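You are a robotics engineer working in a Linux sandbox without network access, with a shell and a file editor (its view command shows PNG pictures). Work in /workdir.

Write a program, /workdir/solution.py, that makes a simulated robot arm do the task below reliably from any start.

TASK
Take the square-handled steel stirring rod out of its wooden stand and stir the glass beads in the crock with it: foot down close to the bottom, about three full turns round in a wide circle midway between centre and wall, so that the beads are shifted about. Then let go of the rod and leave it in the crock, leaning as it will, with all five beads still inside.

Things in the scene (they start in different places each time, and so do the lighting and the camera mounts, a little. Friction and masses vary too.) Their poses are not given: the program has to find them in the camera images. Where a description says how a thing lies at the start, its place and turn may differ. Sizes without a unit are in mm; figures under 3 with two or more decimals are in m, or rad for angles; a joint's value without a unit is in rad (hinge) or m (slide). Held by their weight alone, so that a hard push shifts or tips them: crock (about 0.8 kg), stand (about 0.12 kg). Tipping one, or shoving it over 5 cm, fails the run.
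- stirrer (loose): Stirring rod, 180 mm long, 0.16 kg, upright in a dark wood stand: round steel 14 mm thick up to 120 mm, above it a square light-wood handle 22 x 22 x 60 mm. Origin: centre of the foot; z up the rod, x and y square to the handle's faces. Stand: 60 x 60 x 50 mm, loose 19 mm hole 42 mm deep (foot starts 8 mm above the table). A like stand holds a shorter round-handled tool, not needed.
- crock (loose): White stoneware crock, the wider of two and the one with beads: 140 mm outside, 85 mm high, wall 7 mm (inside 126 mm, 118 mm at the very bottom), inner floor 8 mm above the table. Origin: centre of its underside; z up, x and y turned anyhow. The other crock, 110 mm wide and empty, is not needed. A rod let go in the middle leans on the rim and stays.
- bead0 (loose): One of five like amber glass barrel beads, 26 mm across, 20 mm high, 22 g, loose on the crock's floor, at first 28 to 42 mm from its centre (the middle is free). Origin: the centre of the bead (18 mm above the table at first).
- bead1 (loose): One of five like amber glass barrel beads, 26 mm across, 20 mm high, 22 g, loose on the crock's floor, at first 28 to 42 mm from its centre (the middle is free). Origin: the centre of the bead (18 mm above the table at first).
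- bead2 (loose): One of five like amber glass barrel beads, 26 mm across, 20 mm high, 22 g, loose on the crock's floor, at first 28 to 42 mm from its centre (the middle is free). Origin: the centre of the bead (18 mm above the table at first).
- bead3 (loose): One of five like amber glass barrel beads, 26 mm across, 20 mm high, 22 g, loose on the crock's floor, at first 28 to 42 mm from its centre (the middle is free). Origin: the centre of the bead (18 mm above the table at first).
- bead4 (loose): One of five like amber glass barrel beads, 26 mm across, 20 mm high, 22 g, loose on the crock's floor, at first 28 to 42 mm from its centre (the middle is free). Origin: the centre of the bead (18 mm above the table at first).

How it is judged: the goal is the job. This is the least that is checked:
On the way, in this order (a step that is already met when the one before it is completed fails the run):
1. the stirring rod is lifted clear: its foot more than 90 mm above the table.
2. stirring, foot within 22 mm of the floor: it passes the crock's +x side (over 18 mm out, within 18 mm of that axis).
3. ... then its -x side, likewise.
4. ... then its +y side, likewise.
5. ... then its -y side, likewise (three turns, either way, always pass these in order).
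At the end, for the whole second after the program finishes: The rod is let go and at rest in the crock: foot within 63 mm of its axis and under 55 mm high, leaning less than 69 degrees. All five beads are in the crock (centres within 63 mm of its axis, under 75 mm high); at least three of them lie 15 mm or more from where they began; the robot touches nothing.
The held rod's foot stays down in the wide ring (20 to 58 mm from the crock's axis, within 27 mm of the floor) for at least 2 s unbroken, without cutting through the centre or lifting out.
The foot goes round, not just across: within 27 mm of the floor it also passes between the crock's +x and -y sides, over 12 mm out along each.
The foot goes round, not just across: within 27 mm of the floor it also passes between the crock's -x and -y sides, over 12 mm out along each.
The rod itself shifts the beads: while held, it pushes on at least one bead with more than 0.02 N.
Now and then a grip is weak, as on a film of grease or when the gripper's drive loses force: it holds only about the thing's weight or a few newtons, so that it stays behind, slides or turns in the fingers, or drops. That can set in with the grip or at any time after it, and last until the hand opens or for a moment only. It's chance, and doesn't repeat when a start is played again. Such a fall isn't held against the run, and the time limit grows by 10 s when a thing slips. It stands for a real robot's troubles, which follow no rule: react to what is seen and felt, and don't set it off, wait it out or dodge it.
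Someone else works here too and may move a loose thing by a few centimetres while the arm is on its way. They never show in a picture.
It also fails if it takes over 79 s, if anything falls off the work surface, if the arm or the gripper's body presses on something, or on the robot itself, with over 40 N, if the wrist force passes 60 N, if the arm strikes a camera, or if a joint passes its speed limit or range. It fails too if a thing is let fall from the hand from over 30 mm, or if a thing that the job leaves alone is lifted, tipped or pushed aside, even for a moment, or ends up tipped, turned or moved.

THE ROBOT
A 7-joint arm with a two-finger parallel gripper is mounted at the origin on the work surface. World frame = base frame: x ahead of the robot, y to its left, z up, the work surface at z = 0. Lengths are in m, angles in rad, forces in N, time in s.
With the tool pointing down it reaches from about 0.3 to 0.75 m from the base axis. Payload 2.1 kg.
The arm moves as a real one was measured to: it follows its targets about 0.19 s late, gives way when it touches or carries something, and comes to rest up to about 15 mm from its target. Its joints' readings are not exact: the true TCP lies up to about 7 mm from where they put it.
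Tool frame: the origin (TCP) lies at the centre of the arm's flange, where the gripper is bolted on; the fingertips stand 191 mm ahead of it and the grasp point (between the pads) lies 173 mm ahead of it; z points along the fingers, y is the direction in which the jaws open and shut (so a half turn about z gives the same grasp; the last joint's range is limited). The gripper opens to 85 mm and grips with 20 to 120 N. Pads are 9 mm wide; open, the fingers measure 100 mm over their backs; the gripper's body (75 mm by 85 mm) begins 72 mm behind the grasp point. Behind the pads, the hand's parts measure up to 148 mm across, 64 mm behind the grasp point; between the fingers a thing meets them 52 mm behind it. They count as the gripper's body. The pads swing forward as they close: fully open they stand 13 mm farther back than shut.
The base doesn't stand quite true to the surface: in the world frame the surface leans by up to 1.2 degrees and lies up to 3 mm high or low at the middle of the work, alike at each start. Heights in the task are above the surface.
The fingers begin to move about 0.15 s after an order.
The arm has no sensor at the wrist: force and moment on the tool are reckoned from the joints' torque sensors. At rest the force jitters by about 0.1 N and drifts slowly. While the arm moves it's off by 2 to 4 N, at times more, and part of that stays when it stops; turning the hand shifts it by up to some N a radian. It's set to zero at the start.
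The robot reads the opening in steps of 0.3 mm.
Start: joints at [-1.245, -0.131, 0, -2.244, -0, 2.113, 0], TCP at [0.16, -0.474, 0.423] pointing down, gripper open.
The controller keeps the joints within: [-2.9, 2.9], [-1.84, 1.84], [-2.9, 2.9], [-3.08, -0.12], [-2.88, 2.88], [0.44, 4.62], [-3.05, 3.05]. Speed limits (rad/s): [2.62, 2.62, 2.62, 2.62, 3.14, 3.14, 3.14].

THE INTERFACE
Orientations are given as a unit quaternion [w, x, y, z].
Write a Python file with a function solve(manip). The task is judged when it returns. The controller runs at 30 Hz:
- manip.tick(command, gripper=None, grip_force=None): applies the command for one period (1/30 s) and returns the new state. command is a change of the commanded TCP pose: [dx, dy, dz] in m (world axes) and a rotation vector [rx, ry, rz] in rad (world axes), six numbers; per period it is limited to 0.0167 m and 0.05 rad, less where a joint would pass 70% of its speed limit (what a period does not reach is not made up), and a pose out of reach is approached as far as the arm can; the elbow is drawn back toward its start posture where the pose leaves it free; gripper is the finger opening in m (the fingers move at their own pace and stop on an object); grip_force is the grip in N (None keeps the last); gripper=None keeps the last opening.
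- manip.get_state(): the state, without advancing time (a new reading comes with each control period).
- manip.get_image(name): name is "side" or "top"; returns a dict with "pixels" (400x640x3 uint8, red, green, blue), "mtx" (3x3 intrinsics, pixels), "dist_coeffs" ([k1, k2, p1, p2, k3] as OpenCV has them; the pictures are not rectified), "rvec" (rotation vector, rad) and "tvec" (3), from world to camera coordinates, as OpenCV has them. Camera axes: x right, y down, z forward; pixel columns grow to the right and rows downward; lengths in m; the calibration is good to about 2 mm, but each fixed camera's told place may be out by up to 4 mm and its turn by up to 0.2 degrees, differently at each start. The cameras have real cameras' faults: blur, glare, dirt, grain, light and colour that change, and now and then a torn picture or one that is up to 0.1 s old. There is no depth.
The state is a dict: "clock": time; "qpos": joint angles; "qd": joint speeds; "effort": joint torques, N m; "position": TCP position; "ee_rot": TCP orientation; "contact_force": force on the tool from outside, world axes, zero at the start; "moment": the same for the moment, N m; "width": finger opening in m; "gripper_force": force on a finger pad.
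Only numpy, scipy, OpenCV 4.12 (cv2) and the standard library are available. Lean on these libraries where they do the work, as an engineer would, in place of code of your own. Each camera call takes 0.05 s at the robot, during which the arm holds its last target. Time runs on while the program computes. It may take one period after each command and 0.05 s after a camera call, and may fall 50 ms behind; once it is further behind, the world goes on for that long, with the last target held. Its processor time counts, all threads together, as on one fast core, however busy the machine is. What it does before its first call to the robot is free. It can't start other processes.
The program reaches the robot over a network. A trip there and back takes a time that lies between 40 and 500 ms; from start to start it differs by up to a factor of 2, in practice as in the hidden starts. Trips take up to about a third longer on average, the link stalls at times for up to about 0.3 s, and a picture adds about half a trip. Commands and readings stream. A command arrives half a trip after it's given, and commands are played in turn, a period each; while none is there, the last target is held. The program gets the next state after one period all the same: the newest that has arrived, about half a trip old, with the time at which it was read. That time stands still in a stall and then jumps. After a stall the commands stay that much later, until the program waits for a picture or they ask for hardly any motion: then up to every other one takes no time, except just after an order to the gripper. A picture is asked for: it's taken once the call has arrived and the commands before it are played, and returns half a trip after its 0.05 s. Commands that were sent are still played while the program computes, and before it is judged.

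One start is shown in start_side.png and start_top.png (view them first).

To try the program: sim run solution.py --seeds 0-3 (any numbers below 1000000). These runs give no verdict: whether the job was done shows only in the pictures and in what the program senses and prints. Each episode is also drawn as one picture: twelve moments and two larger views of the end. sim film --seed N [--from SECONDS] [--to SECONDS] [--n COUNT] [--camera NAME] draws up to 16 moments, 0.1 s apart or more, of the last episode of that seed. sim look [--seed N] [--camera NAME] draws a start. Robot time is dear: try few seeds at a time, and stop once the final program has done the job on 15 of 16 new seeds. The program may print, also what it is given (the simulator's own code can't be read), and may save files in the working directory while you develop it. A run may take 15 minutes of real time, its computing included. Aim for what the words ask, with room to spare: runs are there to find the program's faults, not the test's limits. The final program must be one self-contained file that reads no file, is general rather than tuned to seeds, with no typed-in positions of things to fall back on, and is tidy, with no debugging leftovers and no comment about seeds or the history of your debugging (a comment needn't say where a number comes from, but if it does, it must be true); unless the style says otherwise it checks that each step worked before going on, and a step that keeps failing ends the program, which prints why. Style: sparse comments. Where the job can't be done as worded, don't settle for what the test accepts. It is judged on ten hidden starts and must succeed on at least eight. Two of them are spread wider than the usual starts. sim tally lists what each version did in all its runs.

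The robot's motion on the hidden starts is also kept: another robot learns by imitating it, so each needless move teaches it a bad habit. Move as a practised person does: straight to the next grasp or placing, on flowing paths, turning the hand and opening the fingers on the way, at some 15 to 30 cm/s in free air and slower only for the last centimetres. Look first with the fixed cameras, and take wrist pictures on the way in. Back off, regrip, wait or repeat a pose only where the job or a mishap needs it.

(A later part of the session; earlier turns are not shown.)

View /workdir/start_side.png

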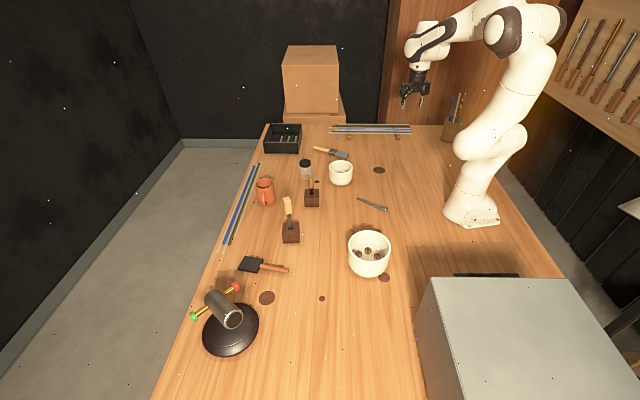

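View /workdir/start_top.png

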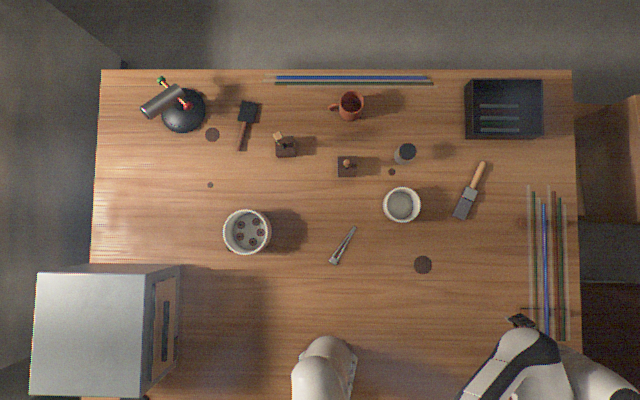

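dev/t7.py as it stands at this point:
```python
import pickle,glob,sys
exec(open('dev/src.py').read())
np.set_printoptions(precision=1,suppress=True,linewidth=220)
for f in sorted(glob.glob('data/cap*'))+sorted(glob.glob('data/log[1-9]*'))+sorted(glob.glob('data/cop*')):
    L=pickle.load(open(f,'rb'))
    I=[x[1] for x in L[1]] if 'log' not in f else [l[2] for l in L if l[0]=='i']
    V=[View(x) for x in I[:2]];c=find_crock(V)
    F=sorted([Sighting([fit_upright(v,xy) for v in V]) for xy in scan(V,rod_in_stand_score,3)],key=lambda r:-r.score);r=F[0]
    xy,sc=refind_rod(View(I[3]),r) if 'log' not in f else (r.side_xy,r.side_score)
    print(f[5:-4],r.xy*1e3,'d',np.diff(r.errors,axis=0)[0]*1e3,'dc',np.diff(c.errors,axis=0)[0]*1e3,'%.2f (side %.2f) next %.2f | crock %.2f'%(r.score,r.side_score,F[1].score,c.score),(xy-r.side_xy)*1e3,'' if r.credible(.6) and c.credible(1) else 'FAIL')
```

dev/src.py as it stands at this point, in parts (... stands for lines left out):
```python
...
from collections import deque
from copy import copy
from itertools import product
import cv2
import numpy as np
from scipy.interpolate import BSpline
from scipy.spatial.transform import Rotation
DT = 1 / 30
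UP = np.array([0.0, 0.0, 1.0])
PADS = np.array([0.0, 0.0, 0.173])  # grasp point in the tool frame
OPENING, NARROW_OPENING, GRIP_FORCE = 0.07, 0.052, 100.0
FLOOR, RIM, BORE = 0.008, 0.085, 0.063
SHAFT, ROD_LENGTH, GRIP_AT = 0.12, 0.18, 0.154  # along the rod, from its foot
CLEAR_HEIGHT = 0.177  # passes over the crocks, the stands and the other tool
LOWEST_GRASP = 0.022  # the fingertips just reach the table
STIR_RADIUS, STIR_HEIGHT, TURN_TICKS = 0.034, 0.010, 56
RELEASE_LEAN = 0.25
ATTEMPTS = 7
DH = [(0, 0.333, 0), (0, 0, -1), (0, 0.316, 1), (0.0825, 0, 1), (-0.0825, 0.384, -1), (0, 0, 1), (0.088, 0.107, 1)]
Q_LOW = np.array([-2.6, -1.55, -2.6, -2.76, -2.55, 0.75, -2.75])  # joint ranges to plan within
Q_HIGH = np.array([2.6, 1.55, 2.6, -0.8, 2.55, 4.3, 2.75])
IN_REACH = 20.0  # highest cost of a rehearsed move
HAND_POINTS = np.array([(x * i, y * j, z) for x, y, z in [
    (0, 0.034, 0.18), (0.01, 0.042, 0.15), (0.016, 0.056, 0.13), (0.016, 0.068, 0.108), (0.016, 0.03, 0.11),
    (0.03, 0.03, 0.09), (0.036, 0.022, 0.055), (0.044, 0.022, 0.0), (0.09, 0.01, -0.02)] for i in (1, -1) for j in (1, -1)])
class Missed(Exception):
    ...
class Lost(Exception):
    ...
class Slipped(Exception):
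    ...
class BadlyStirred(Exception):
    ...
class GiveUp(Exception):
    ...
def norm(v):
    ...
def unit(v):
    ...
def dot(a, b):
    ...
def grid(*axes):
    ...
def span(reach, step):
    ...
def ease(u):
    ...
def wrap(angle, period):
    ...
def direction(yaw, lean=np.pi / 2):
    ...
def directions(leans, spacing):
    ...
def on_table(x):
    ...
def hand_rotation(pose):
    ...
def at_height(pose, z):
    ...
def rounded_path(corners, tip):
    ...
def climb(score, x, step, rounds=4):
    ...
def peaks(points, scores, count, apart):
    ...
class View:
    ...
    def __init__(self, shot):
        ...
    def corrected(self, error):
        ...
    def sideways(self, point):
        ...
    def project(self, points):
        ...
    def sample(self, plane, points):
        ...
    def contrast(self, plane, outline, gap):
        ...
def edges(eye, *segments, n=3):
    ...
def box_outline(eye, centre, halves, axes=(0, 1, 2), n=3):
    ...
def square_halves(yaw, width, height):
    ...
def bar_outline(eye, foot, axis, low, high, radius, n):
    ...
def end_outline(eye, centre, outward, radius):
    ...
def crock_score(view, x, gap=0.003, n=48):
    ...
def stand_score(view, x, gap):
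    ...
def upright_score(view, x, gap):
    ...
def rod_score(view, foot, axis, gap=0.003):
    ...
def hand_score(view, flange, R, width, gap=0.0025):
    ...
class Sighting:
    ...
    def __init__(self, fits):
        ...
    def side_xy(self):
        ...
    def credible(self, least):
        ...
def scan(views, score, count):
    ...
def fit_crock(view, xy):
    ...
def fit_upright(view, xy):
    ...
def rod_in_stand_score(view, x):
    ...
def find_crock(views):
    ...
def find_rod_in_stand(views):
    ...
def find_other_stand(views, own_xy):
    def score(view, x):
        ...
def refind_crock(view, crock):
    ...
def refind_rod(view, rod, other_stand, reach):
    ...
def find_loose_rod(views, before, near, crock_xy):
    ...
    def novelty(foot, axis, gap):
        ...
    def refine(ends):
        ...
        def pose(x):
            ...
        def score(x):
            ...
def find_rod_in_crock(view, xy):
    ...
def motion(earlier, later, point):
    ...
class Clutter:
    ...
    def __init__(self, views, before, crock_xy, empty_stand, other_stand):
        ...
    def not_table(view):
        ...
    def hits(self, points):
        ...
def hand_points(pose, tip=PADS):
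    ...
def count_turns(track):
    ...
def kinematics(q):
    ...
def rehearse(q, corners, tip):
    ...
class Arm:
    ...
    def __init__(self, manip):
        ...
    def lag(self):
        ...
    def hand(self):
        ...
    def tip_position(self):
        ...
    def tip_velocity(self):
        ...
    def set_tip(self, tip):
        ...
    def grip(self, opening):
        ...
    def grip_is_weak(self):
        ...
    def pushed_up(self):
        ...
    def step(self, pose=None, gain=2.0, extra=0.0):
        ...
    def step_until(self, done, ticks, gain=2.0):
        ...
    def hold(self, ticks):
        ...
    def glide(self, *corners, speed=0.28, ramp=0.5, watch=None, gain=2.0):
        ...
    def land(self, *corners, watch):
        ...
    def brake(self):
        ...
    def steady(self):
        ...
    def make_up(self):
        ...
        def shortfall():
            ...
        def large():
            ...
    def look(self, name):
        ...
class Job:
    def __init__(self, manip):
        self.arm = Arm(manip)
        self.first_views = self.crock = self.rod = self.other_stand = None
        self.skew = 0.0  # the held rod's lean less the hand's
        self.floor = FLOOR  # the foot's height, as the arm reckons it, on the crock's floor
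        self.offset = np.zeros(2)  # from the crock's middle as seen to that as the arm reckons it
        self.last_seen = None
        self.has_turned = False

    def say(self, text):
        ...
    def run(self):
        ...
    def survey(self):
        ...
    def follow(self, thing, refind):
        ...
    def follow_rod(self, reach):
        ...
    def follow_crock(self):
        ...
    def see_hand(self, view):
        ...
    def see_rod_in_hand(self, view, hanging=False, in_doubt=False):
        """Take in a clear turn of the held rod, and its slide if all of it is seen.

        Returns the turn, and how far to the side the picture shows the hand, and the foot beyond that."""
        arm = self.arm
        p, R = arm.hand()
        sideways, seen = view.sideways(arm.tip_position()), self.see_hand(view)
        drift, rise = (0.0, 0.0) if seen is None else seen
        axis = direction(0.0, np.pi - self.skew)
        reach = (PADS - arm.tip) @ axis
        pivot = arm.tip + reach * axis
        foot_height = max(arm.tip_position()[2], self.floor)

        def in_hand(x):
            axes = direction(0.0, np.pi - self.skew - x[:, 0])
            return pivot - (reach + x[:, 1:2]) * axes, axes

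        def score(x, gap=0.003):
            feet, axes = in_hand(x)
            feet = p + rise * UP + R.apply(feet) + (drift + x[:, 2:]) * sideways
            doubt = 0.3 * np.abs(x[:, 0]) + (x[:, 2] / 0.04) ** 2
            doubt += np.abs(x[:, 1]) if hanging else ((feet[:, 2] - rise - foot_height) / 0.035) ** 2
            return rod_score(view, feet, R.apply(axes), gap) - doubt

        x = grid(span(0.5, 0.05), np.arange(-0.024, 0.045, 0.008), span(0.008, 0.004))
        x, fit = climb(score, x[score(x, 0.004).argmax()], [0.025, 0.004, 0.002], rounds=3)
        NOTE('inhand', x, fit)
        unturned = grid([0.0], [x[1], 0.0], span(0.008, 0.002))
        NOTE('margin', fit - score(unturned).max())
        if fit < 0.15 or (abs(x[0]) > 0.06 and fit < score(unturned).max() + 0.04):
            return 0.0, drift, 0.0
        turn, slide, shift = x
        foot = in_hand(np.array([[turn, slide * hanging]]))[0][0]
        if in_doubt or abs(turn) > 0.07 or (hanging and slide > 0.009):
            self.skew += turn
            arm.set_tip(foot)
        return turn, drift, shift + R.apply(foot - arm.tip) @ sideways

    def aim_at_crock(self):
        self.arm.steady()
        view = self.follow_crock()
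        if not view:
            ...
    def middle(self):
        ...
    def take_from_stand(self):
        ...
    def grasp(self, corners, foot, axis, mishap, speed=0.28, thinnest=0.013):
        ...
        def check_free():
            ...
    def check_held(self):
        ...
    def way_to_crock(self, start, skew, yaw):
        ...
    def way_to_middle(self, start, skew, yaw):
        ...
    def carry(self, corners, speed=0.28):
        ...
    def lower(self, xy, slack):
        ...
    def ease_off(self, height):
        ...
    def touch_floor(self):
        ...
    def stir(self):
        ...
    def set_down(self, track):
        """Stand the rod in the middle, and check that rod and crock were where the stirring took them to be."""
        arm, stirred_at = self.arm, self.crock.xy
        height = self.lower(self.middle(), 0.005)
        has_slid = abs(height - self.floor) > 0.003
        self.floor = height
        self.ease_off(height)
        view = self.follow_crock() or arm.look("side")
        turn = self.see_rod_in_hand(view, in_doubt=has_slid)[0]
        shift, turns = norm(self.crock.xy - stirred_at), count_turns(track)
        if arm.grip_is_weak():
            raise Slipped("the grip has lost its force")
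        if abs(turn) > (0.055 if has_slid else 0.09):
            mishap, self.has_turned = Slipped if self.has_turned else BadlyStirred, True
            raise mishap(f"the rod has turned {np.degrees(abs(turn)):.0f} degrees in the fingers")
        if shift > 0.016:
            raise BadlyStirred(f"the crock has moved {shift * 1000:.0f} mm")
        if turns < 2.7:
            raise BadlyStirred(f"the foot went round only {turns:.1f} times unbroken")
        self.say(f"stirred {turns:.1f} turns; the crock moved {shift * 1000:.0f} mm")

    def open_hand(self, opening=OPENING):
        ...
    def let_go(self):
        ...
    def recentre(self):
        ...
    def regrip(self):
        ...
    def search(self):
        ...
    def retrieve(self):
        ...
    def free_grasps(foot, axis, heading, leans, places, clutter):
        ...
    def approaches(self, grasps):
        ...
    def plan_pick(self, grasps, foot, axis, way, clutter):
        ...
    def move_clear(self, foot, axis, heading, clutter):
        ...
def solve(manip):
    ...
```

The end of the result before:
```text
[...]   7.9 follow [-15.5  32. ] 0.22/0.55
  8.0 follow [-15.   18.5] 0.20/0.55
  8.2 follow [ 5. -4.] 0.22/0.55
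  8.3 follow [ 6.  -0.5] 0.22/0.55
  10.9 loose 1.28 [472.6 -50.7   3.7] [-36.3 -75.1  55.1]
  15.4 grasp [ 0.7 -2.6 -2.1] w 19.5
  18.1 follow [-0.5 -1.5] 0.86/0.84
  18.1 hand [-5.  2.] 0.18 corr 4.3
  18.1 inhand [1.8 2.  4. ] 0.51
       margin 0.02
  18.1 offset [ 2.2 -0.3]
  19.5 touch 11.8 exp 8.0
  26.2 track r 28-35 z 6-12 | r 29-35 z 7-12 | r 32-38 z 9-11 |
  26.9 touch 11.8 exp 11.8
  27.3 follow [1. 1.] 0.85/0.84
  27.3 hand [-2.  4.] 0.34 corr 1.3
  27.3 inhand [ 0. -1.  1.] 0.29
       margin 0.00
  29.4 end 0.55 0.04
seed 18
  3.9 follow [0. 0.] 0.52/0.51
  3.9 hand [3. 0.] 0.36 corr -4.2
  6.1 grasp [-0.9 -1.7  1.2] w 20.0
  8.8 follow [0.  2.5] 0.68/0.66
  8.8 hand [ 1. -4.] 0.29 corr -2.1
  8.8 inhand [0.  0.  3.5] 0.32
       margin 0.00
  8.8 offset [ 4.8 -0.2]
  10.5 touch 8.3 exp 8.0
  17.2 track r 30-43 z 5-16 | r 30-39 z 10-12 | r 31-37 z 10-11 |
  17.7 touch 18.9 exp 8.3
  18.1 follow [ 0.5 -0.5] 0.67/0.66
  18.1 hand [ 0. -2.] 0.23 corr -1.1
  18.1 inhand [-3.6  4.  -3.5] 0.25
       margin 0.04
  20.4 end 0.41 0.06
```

```bash
cd /workdir; python3 - <<'E'
s=open('dev/src.py').read()
def rep(a,b,n=1):
    global s
    assert s.count(a)==n,a
    s=s.replace(a,b)
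def between(a,b,new):
    global s
    i=s.index(a);j=s.index(b,i);s=s[:i]+new+s[j:]
between("        unturned = grid(","        return turn, drift, shift + R",'''        turn, slide, shift = x
        changed = abs(turn) > 0.07 or (hanging and slide > 0.009)
        margin = fit - score(grid([0.0], span(0.004, 0.004), span(0.008, 0.002))).max()
        NOTE('margin', margin)
        if fit < 0.15 or (changed and not in_doubt and margin < 0.05):
            return 0.0, drift, 0.0
        foot = in_hand(np.array([[turn, slide * hanging]]))[0][0]
        if changed or in_doubt:
            self.skew += turn
            arm.set_tip(foot)
''')
between("        if abs(turn) > (0.055","        if shift > 0.016",'''        if has_slid or abs(turn) > 0.09:
            mishap, self.slipped_before = Slipped if self.slipped_before else BadlyStirred, True
            raise mishap("the rod has moved in the fingers while stirring")
''')
rep("self.has_turned = False","self.slipped_before = False")
open('dev/src.py','w').write(s)
E
cat > dev/build.sh <<'E'
grep -v '^ *NOTE(' dev/src.py > solution.py; python3 -m py_compile solution.py; rm -rf __pycache__
E
bash dev/build.sh; sed -n '/^class Job/,$p' solution.py; wc solution.py; awk 'length>125' solution.py
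```

View /workdir/pics/film_147_109.png

```text
class Job:
    def __init__(self, manip):
        self.arm = Arm(manip)
        self.first_views = self.crock = self.rod = self.other_stand = None
        self.skew = 0.0  # the held rod's lean less the hand's
        self.floor = FLOOR  # the foot's height, as the arm reckons it, on the crock's floor
        self.offset = np.zeros(2)  # from the crock's middle as seen to that as the arm reckons it
        self.last_seen = None
        self.slipped_before = False

    def say(self, text):
        print(f"{self.arm.state['clock']:5.1f} s  {text}")

    def run(self):
        self.survey()
        remedies = {Missed: self.take_from_stand, Lost: self.retrieve, Slipped: self.regrip, BadlyStirred: self.recentre}
        bring_rod = self.take_from_stand
        for _ in range(ATTEMPTS):
            try:
                bring_rod()
                self.touch_floor()
                self.set_down(self.stir())
                return self.let_go()
            except tuple(remedies) as mishap:
                self.say(mishap)
                bring_rod, reason = remedies[type(mishap)], str(mishap)
        raise GiveUp(f"{ATTEMPTS} attempts failed; in the last, {reason}")

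    # Looking

    def survey(self):
        for _ in range(4):
            self.first_views = [self.arm.look(name) for name in ("top", "side")]
            self.crock, self.rod = find_crock(self.first_views), find_rod_in_stand(self.first_views)
            if self.crock.credible(1.0) and self.rod.credible(0.6):
                self.other_stand = find_other_stand(self.first_views, self.rod.xy)
                return self.say(f"rod at {self.rod.xy.round(3)}, crock at {self.crock.xy.round(3)}")
        raise GiveUp("the rod or the crock cannot be found in the pictures")

    def follow(self, thing, refind):
        """Update a thing's place from the side camera; a large shift has to show in two pictures."""
        seen = thing.side_xy
        for _ in range(4):
            view = self.arm.look("side")
            xy, score = refind(view)
            if score < 0.62 * thing.side_score:
                continue
            if min(norm(xy - thing.side_xy), 2 * norm(xy - seen)) < 0.01:
                thing.xy = thing.xy + xy - thing.side_xy
                return view
            seen = xy
        return None

    def follow_rod(self, reach):
        return self.follow(self.rod, lambda view: refind_rod(view, self.rod, self.other_stand, reach))

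    def follow_crock(self):
        return self.follow(self.crock, lambda view: refind_crock(view, self.crock))

    def see_hand(self, view):
        """How far to the side of and above its reckoned place the picture shows the hand."""
        p, R = self.arm.hand()
        sideways = view.sideways(p)
        x = grid(span(0.014, 0.001), span(0.018, 0.002))
        scores = hand_score(view, p + x @ [sideways, UP], R, self.arm.state["width"]) - 3 * np.abs(x[:, 0])
        return x[scores.argmax()] if scores.max() > 0.12 else None

    def see_rod_in_hand(self, view, hanging=False, in_doubt=False):
        """Take in a clear turn of the held rod, and its slide if all of it is seen.

        Returns the turn, and how far to the side the picture shows the hand, and the foot beyond that."""
        arm = self.arm
        p, R = arm.hand()
        sideways, seen = view.sideways(arm.tip_position()), self.see_hand(view)
        drift, rise = (0.0, 0.0) if seen is None else seen
        axis = direction(0.0, np.pi - self.skew)
        reach = (PADS - arm.tip) @ axis
        pivot = arm.tip + reach * axis
        foot_height = max(arm.tip_position()[2], self.floor)

        def in_hand(x):
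            axes = direction(0.0, np.pi - self.skew - x[:, 0])
            return pivot - (reach + x[:, 1:2]) * axes, axes

        def score(x, gap=0.003):
            feet, axes = in_hand(x)
            feet = p + rise * UP + R.apply(feet) + (drift + x[:, 2:]) * sideways
            doubt = 0.3 * np.abs(x[:, 0]) + (x[:, 2] / 0.04) ** 2
            doubt += np.abs(x[:, 1]) if hanging else ((feet[:, 2] - rise - foot_height) / 0.035) ** 2
            return rod_score(view, feet, R.apply(axes), gap) - doubt

        x = grid(span(0.5, 0.05), np.arange(-0.024, 0.045, 0.008), span(0.008, 0.004))
        x, fit = climb(score, x[score(x, 0.004).argmax()], [0.025, 0.004, 0.002], rounds=3)
        turn, slide, shift = x
        changed = abs(turn) > 0.07 or (hanging and slide > 0.009)
        margin = fit - score(grid([0.0], span(0.004, 0.004), span(0.008, 0.002))).max()
        if fit < 0.15 or (changed and not in_doubt and margin < 0.05):
            return 0.0, drift, 0.0
        foot = in_hand(np.array([[turn, slide * hanging]]))[0][0]
        if changed or in_doubt:
            self.skew += turn
            arm.set_tip(foot)
        return turn, drift, shift + R.apply(foot - arm.tip) @ sideways

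    def aim_at_crock(self):
        self.arm.steady()
        view = self.follow_crock()
        if not view:
            raise GiveUp("the crock is no longer seen")
        self.check_held()
        _, drift, shift = self.see_rod_in_hand(view, hanging=self.arm.pose[2] > RIM, in_doubt=abs(self.skew) > 0.3)
        sideways = view.sideways(self.crock.xy)[:2]
        self.offset = sideways * np.clip(self.crock.errors[1] @ sideways - drift - shift, -0.016, 0.016)

    def middle(self):
        return self.crock.xy + self.offset

    # Taking the rod

    def take_from_stand(self):
        arm = self.arm
        arm.set_tip(PADS)
        arm.grip(OPENING)
        hover = np.r_[self.rod.xy, FLOOR + ROD_LENGTH + 0.055, wrap(self.rod.yaw, np.pi / 2), 0.0]
        rise = min(0.05, 0.3 * norm(hover[:2] - arm.pose[:2]))
        arm.glide(at_height(hover, hover[2] + rise), at_height(hover, hover[2] + 0.6 * rise), hover)
        arm.step_until(lambda: abs(arm.state["width"] - OPENING) < 0.003, 30)
        arm.steady()
        view = self.follow_rod(0.07 if self.last_seen is None else 0.02)
        self.last_seen = self.rod.xy
        if not view:
            raise Lost("the rod is not seen in its stand")
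        foot, drift = np.r_[self.rod.xy, FLOOR], self.see_hand(view)
        if drift is not None:
            sideways = view.sideways(foot)
            foot += sideways * (self.rod.errors[1] @ sideways[:2] - drift[0])
        overshoot = 0.002 * unit(foot * [1, 1, 0])  # a descent ends a little too far from the base
        grasp = np.r_[foot - overshoot + GRIP_AT * UP, hover[3:]]
        self.grasp([at_height(grasp, hover[2] - 0.02), grasp], foot, UP, Missed, speed=0.2)
        try:
            self.carry(self.way_to_crock(arm.pose, self.skew, hover[3]))
        except Lost:
            if not self.follow_rod(0.02):
                raise
            raise Missed("the rod stayed behind") from None

    def grasp(self, corners, foot, axis, mishap, speed=0.28, thinnest=0.013):
        """Go in along the corners and close on the rod, whose foot then becomes the tip."""
        arm = self.arm
        goal = corners[-1]

        def check_free():
            if arm.pushed_up() > 14:
                arm.glide(at_height(arm.pose, arm.tip_position()[2] + 0.06), ramp=0.3, gain=0)
                raise mishap("the hand met something on its way to the rod")

        if goal[2] < 0.04:
            arm.land(*corners, watch=check_free)
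        else:
            arm.glide(*corners, speed=speed, ramp=0.45, watch=check_free)
        arm.step_until(lambda: norm(arm.tip_position()[:2] - goal[:2]) < 0.004, arm.lag + 12)
        arm.make_up()
        arm.grip(0.0)
        widths = deque([1.0], 3)
        for _ in range(60):
            arm.step()
            if arm.fresh:
                widths.append(arm.state["width"])
            if widths[-1] < 0.036 and np.ptp(widths) < 0.0005:
                break
        if not thinnest < arm.state["width"] < 0.034:
            raise mishap(f"the fingers closed to {arm.state['width'] * 1000:.0f} mm, not on the rod")
        if arm.grip_is_weak():
            raise mishap("the grip has no force")
        p, R = arm.hand()
        across, _, along = R.inv().apply(axis)
        self.skew = np.arctan2(across, -along)
        arm.set_tip(R.inv().apply(foot - p) * [1, 0, 1])

    def check_held(self):
        if self.arm.state["width"] < 0.004:
            self.last_seen = self.arm.tip_position()[:2]
            self.arm.brake()
            raise Lost("the rod has left the fingers")

    def way_to_crock(self, start, skew, yaw):
        """Corners for the foot: straight up, over to the crock, and down to above it with the rod upright."""
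        end = np.r_[self.crock.xy, RIM + 0.03, yaw, -skew]
        half_righted = np.r_[start[:2], CLEAR_HEIGHT, start[3], (start[4] - skew) / 2]
        return [at_height(start, start[2] + 0.052), half_righted, at_height(end, CLEAR_HEIGHT), at_height(end, 0.14), end]

    def way_to_middle(self, start, skew, yaw):
        """Corners for a foot that is in the crock already."""
        end = np.r_[self.middle(), self.floor + STIR_HEIGHT, yaw, -skew]
        return [at_height(start, end[2]), np.r_[end[:3], start[3], end[4]], end]

    def carry(self, corners, speed=0.28):
        self.arm.glide(*corners, speed=speed, watch=self.check_held)
        self.aim_at_crock()

    # Stirring

    def lower(self, xy, slack):
        """Bring the foot down at xy until it bears on something; returns the height of that."""
        arm = self.arm
        end = np.r_[xy, arm.pose[2:4], -self.skew]
        if norm(end[:2] - arm.pose[:2]) + 0.3 * abs(end[4] - arm.pose[4]) > 0.016:
            arm.glide(end, speed=0.15, ramp=0.3, watch=self.check_held)
        start, z = arm.pose, arm.pose[2]
        for i in range(1, 200):
            z -= DT * min(0.2 * ease(i / 9), 0.035 + 5 * max(z - self.floor - 0.014, 0))
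            arm.step(at_height(start + ease(i / 10) * (end - start), z), gain=(2, 2, 0))
            self.check_held()
            height = arm.tip_position()[2]
            if arm.pushed_up() > 5 and (arm.pushed_up() > 14 or abs(arm.tip_velocity()[2]) < 0.01):
                return height
            if height < self.floor - slack or z < self.floor - 0.06:
                break
        arm.hold(arm.lag)
        raise Slipped("the rod gives way in the fingers")

    def ease_off(self, height):
        self.arm.glide(at_height(self.arm.pose, height), ramp=0.15, gain=0)

    def touch_floor(self):
        """Feel for the floor; what is met too high up is a bead, unless it is as high at three places."""
        arm, heights = self.arm, []
        for aside in [(0, 0), (0, 0.018), (-0.016, -0.009), (0.016, -0.009), (0, -0.03)]:
            height = self.lower(self.middle() + aside, 0.012 + 0.01 * abs(self.skew))
            heights.append(height)
            if height < max(FLOOR + 0.013, heights[0] - 0.012) or np.sum(np.abs(np.array(heights) - height) < 0.004) == 3:
                self.floor = height
                return
            self.say("the foot has come down on something high")
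            arm.glide(at_height(arm.pose, height + 0.008), ramp=0.25, gain=0)
        raise GiveUp("no free place for the foot is found on the crock's floor")

    def stir(self):
        """Spiral out, circle and spiral in, each turn correcting the one before; returns the foot's track."""
        arm = self.arm
        start, bias = arm.pose, arm.bias.copy()
        centre = np.r_[self.middle(), self.floor + STIR_HEIGHT, start[3:]]
        ramp, total = int(0.36 * TURN_TICKS), int(3.6 * TURN_TICKS)
        outward = direction(-2 * np.pi * np.arange(TURN_TICKS) / TURN_TICKS)
        learned, spread = np.zeros((TURN_TICKS, 3)), np.hanning(9) / np.hanning(9).sum()
        track, weak, i = [], 0, 0
        while i < total:
            i += 1
            size = ease(i / ramp) * ease((total - i) / ramp)
            pose = start + ease(i / 10) * (centre - start)
            pose[:3] += size * STIR_RADIUS * outward[i % TURN_TICKS]
            # The bias made up for the joints' sticking, which averages out round a circle.
            arm.bias[:2] = bias[:2] - ease(i / ramp) * np.clip(bias[:2], -0.012, 0.012)
            arm.step(pose, gain=0, extra=size * learned[i % TURN_TICKS])
            self.check_held()
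            weak = weak + 1 if arm.grip_is_weak() else 0
            foot = arm.tip_position() - centre[:3]
            if weak == 10 or norm(foot) > 0.052:
                total = min(total, i + ramp)
            track.append(foot + STIR_HEIGHT * UP)
            if arm.fresh and ramp + arm.lag <= i <= total - ramp:
                phase = (outward @ foot).argmax()
                error = np.clip(STIR_RADIUS * unit(foot * [1, 1, 0]) - foot, -0.008, 0.008)
                learned[(phase + np.arange(-4, 5)) % TURN_TICKS] += 0.7 * np.outer(spread, error)
                np.clip(learned, -0.012, 0.012, out=learned)
        return np.array(track)

    def set_down(self, track):
        """Stand the rod in the middle, and check that rod and crock were where the stirring took them to be."""
        arm, stirred_at = self.arm, self.crock.xy
        height = self.lower(self.middle(), 0.005)
        has_slid = abs(height - self.floor) > 0.003
        self.floor = height
        self.ease_off(height)
        view = self.follow_crock() or arm.look("side")
        turn = self.see_rod_in_hand(view, in_doubt=has_slid)[0]
        shift, turns = norm(self.crock.xy - stirred_at), count_turns(track)
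        if arm.grip_is_weak():
            raise Slipped("the grip has lost its force")
        if has_slid or abs(turn) > 0.09:
            mishap, self.slipped_before = Slipped if self.slipped_before else BadlyStirred, True
            raise mishap("the rod has moved in the fingers while stirring")
        if shift > 0.016:
            raise BadlyStirred(f"the crock has moved {shift * 1000:.0f} mm")
        if turns < 2.7:
            raise BadlyStirred(f"the foot went round only {turns:.1f} times unbroken")
        self.say(f"stirred {turns:.1f} turns; the crock moved {shift * 1000:.0f} mm")

    def open_hand(self, opening=OPENING):
        arm = self.arm
        arm.grip(opening)
        if not arm.step_until(lambda: arm.state["width"] > 0.036, 60, gain=0):
            raise GiveUp("the fingers do not open")
        arm.set_tip(PADS)

    def let_go(self):
        """Tip the rod towards a free part of the rim, since left upright it goes on rocking, and draw back."""
        arm = self.arm
        heading = direction(arm.pose[3])[:2]
        handles = self.crock.xy + np.outer([-0.11, 0.11], heading)
        room = np.minimum(norm(handles - self.other_stand), 0.09)
        side = np.sign(self.skew) if abs(self.skew) > 0.3 else (-1, 1)[room.argmax()]
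        arm.glide(arm.pose + [0, 0, 0, 0, side * RELEASE_LEAN], speed=0.25, ramp=0.35, gain=0)
        self.open_hand()
        arm.glide(arm.pose + np.r_[0.035 * direction(*arm.pose[3:]) + 0.055 * UP, 0, 0], speed=0.2, ramp=0.4)
        view = arm.look("side")
        for _ in range(10):
            score, foot, axis = find_rod_in_crock(view, self.crock.side_xy)
            earlier, view = view, arm.look("side")
            if score > 0.15 and motion(earlier, view, foot + GRIP_AT * axis) < 0.25:
                return self.say("the rod is at rest in the crock")
            arm.hold(6)
        raise GiveUp("the rod is let go, but it is not seen at rest in the crock")

    # Recovery

    def recentre(self):
        self.arm.glide(*self.way_to_middle(self.arm.pose, self.skew, self.arm.pose[3]), speed=0.15, watch=self.check_held)

    def regrip(self):
        """Stand the rod upright on its foot, open the fingers and take it again."""
        arm = self.arm
        view = arm.look("side")
        shift = self.see_rod_in_hand(view, in_doubt=True)[2]
        self.check_held()
        if abs(arm.pose[4] + self.skew) > 0.03:
            arm.glide(np.r_[arm.pose[:4], -self.skew], speed=0.15, gain=(2, 2, 0))
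            arm.hold(arm.lag)
        self.floor = np.clip(self.floor, FLOOR - 0.005, FLOOR + 0.005)
        foot = np.r_[arm.tip_position()[:2], self.floor] + shift * view.sideways(arm.pose)
        self.last_seen = foot[:2]
        arm.grip(NARROW_OPENING)
        arm.hold(6)
        arm.set_tip(PADS)
        self.grasp([np.r_[foot + GRIP_AT * UP, arm.pose[3:]]], foot, UP, Lost)
        self.carry(self.way_to_middle(arm.pose, self.skew, arm.pose[3]), speed=0.15)

    def search(self):
        """Draw the arm out of the top camera's way and find the rod; returns its foot and axis, and the clutter."""
        arm = self.arm
        self.open_hand(NARROW_OPENING)
        high = at_height(arm.pose, max(arm.pose[2], 0.29))
        wrist = arm.state["qpos"][6]
        away = np.r_[0.29, self.last_seen[1] - np.copysign(0.28, self.last_seen[1]), 0.31, high[3] + wrist - np.clip(wrist, -1.0, 1.0), 0.0]
        arm.glide(high, np.r_[high[:2], 0.31, high[3], 0.0], away)
        arm.make_up()
        errors = (self.rod.errors + self.crock.errors) / 2
        before = [view.corrected(error) for view, error in zip(self.first_views, errors)]
        for _ in range(3):
            views = [arm.look(name) for name in ("top", "side")]
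            crock = Sighting([fit_crock(view, refind_crock(views[1], self.crock)[0]) for view in views])
            if crock.credible(1.0):
                self.crock = crock
            rod = find_rod_in_stand(views)
            if rod.credible(0.78 * self.rod.score) and min(norm(rod.xy - xy) for xy in (self.other_stand, self.crock.xy)) > 0.06:
                return np.r_[rod.xy, FLOOR], UP, views, None
            aligned = [view.corrected(error) for view, error in zip(views, errors)]
            score, foot, axis = find_loose_rod(aligned, before, self.last_seen, self.crock.xy)
            if score > 0.35:
                self.last_seen = foot[:2]
                return foot, axis, views, Clutter(aligned, before, self.crock.xy, self.rod.xy, self.other_stand)
        raise GiveUp("the dropped rod cannot be found")

    def retrieve(self):
        arm = self.arm
        foot, axis, views, clutter = self.search()
        heading, lean = np.arctan2(axis[1], axis[0]), np.arccos(axis[2])
        in_crock = norm(foot[:2] - self.crock.xy) < BORE
        self.say(f"rod found with its foot at {foot[:2].round(3)}, leaning {np.degrees(lean):.0f} degrees")
        self.floor = FLOOR
        if lean < 0.25 and not in_crock:
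            self.rod = Sighting([fit_upright(view, (foot + 0.14 * axis)[:2]) for view in views])
            return self.take_from_stand()
        if in_crock:
            foot = foot + np.r_[self.offset, 0]
        if lean < 0.25:
            heading, lean, axis = wrap(self.rod.yaw, np.pi / 2), 0.0, UP
        leans = [0.75, 0.55, 0.3] if lean > 1.2 else np.maximum(lean - np.array([0.5, 0.8]), 0) * (lean > 0.5)
        places = [0.15, 0.138, 0.164] if lean > 1.2 else [0.158]
        way = self.way_to_middle if in_crock else self.way_to_crock
        plan = self.plan_pick(self.free_grasps(foot, axis, heading, leans, places, clutter), foot, axis, way, clutter)
        if not plan and lean > 1.2:
            return self.move_clear(foot, axis, heading, clutter)
        plan = plan or self.plan_pick(self.free_grasps(foot, axis, heading, leans, places, None), foot, axis, way, clutter)
        if not plan:
            raise GiveUp("the dropped rod is out of the arm's reach")
        approach, yaw = plan
        self.grasp(approach, foot, axis, Lost)
        self.carry(way(arm.pose, self.skew, yaw), speed=0.2 if in_crock else 0.28)

    @staticmethod
    def free_grasps(foot, axis, heading, leans, places, clutter):
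        """For each lean of the hand, the first grasp along the rod at which the hand has room."""
        grasps = []
        for lean in dict.fromkeys(leans):
            poses = [np.r_[foot + along * axis, heading, lean] for along in places]
            poses = [at_height(pose, max(pose[2], LOWEST_GRASP)) for pose in poses]
            grasps += [pose for pose in poses if not clutter or clutter.hits(hand_points(pose)[None])[0] < 0.5][:1]
        return grasps

    def approaches(self, grasps):
        """(cost, joint angles, corners) of the ways to these grasps with either side of the hand up, best first."""
        arm, ways = self.arm, []
        for grasp, halves in product(grasps, range(-2, 3)):
            goal = np.r_[grasp[:3], grasp[3] + halves * np.pi, grasp[4] * (-1) ** halves]
            if abs(goal[3] - arm.pose[3]) < 4.0:
                corners = [at_height(goal, 0.28), at_height(goal, min(goal[2] + 0.12, 0.24)), goal]
                q, cost = rehearse(arm.state["qpos"], [arm.pose, *corners], PADS)
                ways.append((cost, q, corners))
        return sorted((way for way in ways if way[0] < IN_REACH), key=lambda way: way[0])

    def plan_pick(self, grasps, foot, axis, way, clutter):
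        """The approach, and the hand's yaw for stirring, that suit the arm and leave the side camera its view."""
        plans = []
        for cost, q, corners in self.approaches(grasps)[:4]:
            goal = corners[-1]
            R = hand_rotation(goal).inv()
            tip, (across, _, along) = PADS + R.apply(foot - goal[:3]), R.apply(axis)
            start, skew = np.r_[foot, goal[3:]], np.arctan2(across, -along)
            for yaw in goal[3] + span(np.pi, np.pi / 4):
                path = way(start, skew, yaw)
                stirring = at_height(path[-1], FLOOR)
                stirring_q, effort = rehearse(q, [start, *path, stirring], tip)
                towards_camera = unit(self.first_views[1].eye - stirring[:3]) @ direction(yaw, -skew)
                penalty = 25 * max(towards_camera - 0.75, 0) + 1.5 * abs(skew) + 1.5 * np.sin(yaw) ** 2
                penalty += 80 * max(0.16 - np.linalg.svd(kinematics(stirring_q)[2])[1][-1], 0)
                penalty += 3 * clutter.hits(hand_points(stirring, tip)[None])[0]
                if effort < IN_REACH:
                    plans.append((cost + effort + penalty, corners, yaw))
        return min(plans, key=lambda plan: plan[0])[1:] if plans else None

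    def move_clear(self, foot, axis, heading, clutter):
        """Move a lying rod by its shaft to where the hand has room at the handle and the arm reaches it well."""
        arm = self.arm
        ways = self.approaches(self.free_grasps(foot, axis, heading, [0.0, -0.4, 0.4], [0.068, 0.05, 0.09, 0.03, 0.015], clutter))
        if not ways:
            raise GiveUp("the hand cannot get at the dropped rod")
        _, q, approach = ways[0]
        grasp, shifts, options = approach[-1], on_table(grid(span(0.2, 0.01), span(0.2, 0.01))), []
        for turn in span(np.pi / 2, np.pi / 6):
            along = direction(heading + turn)
            rod = np.r_[grasp[:2], FLOOR] + np.outer(np.linspace(-0.01, ROD_LENGTH + 0.01, 15) - (grasp[:3] - foot) @ axis, along)
            at_handle = np.r_[rod[11, :2], LOWEST_GRASP, heading + turn, 0.55]
            laid = grasp + [0, 0, 0, turn, 0]
            hits = clutter.hits(np.vstack([rod, hand_points(laid), hand_points(at_handle)]) + shifts[:, None])
            hits = cv2.dilate(hits.reshape(41, 41), np.ones((3, 3))).ravel()
            wrist = at_handle[:2] + 0.15 * along[:2] + shifts[:, :2]
            astray = np.maximum(np.abs(norm(wrist) - 0.58) - 0.1, 0) + np.maximum(np.abs(wrist[:, 1]) - 0.35, 0)
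            costs = 2 * hits + 5 * norm(shifts) + 60 * astray
            laid[:3] += shifts[costs.argmin()]
            options.append((costs.min() + rehearse(q, [grasp, laid], PADS)[1], laid))
        laid = min(options, key=lambda option: option[0])[1]
        self.grasp(approach, foot, axis, Lost, thinnest=0.005)
        arm.set_tip(PADS)
        way = [at_height(pose, z) for pose, z in ((grasp, 0.1), (grasp, CLEAR_HEIGHT), (laid, CLEAR_HEIGHT), (laid, 0.1))]
        arm.land(*way, at_height(laid, arm.tip_position()[2]), watch=self.check_held)
        arm.step_until(lambda: norm(arm.tip_velocity()) < 0.01, arm.lag + 6)
        self.last_seen = laid[:2]
        raise Lost("the rod is laid down where there is room at its handle")


def solve(manip):
    try:
        Job(manip).run()
    except GiveUp as reason:
        print(f"Gave up: {reason}")
 1083  6130 50890 solution.py
        return (view.contrast(brown, block, 0.008) + view.contrast(view.dark, tool, 0.005)) * (norm(x[:, :2] - own_xy) > 0.055)
        away = np.r_[0.29, self.last_seen[1] - np.copysign(0.28, self.last_seen[1]), 0.31, high[3] + wrist - np.clip(wrist, -1.0, 1.0), 0.0]
            if rod.credible(0.78 * self.rod.score) and min(norm(rod.xy - xy) for xy in (self.other_stand, self.crock.xy)) > 0.06:
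        ways = self.approaches(self.free_grasps(foot, axis, heading, [0.0, -0.4, 0.4], [0.068, 0.05, 0.09, 0.03, 0.015], clutter))
            rod = np.r_[grasp[:2], FLOOR] + np.outer(np.linspace(-0.01, ROD_LENGTH + 0.01, 15) - (grasp[:3] - foot) @ axis, along)
```

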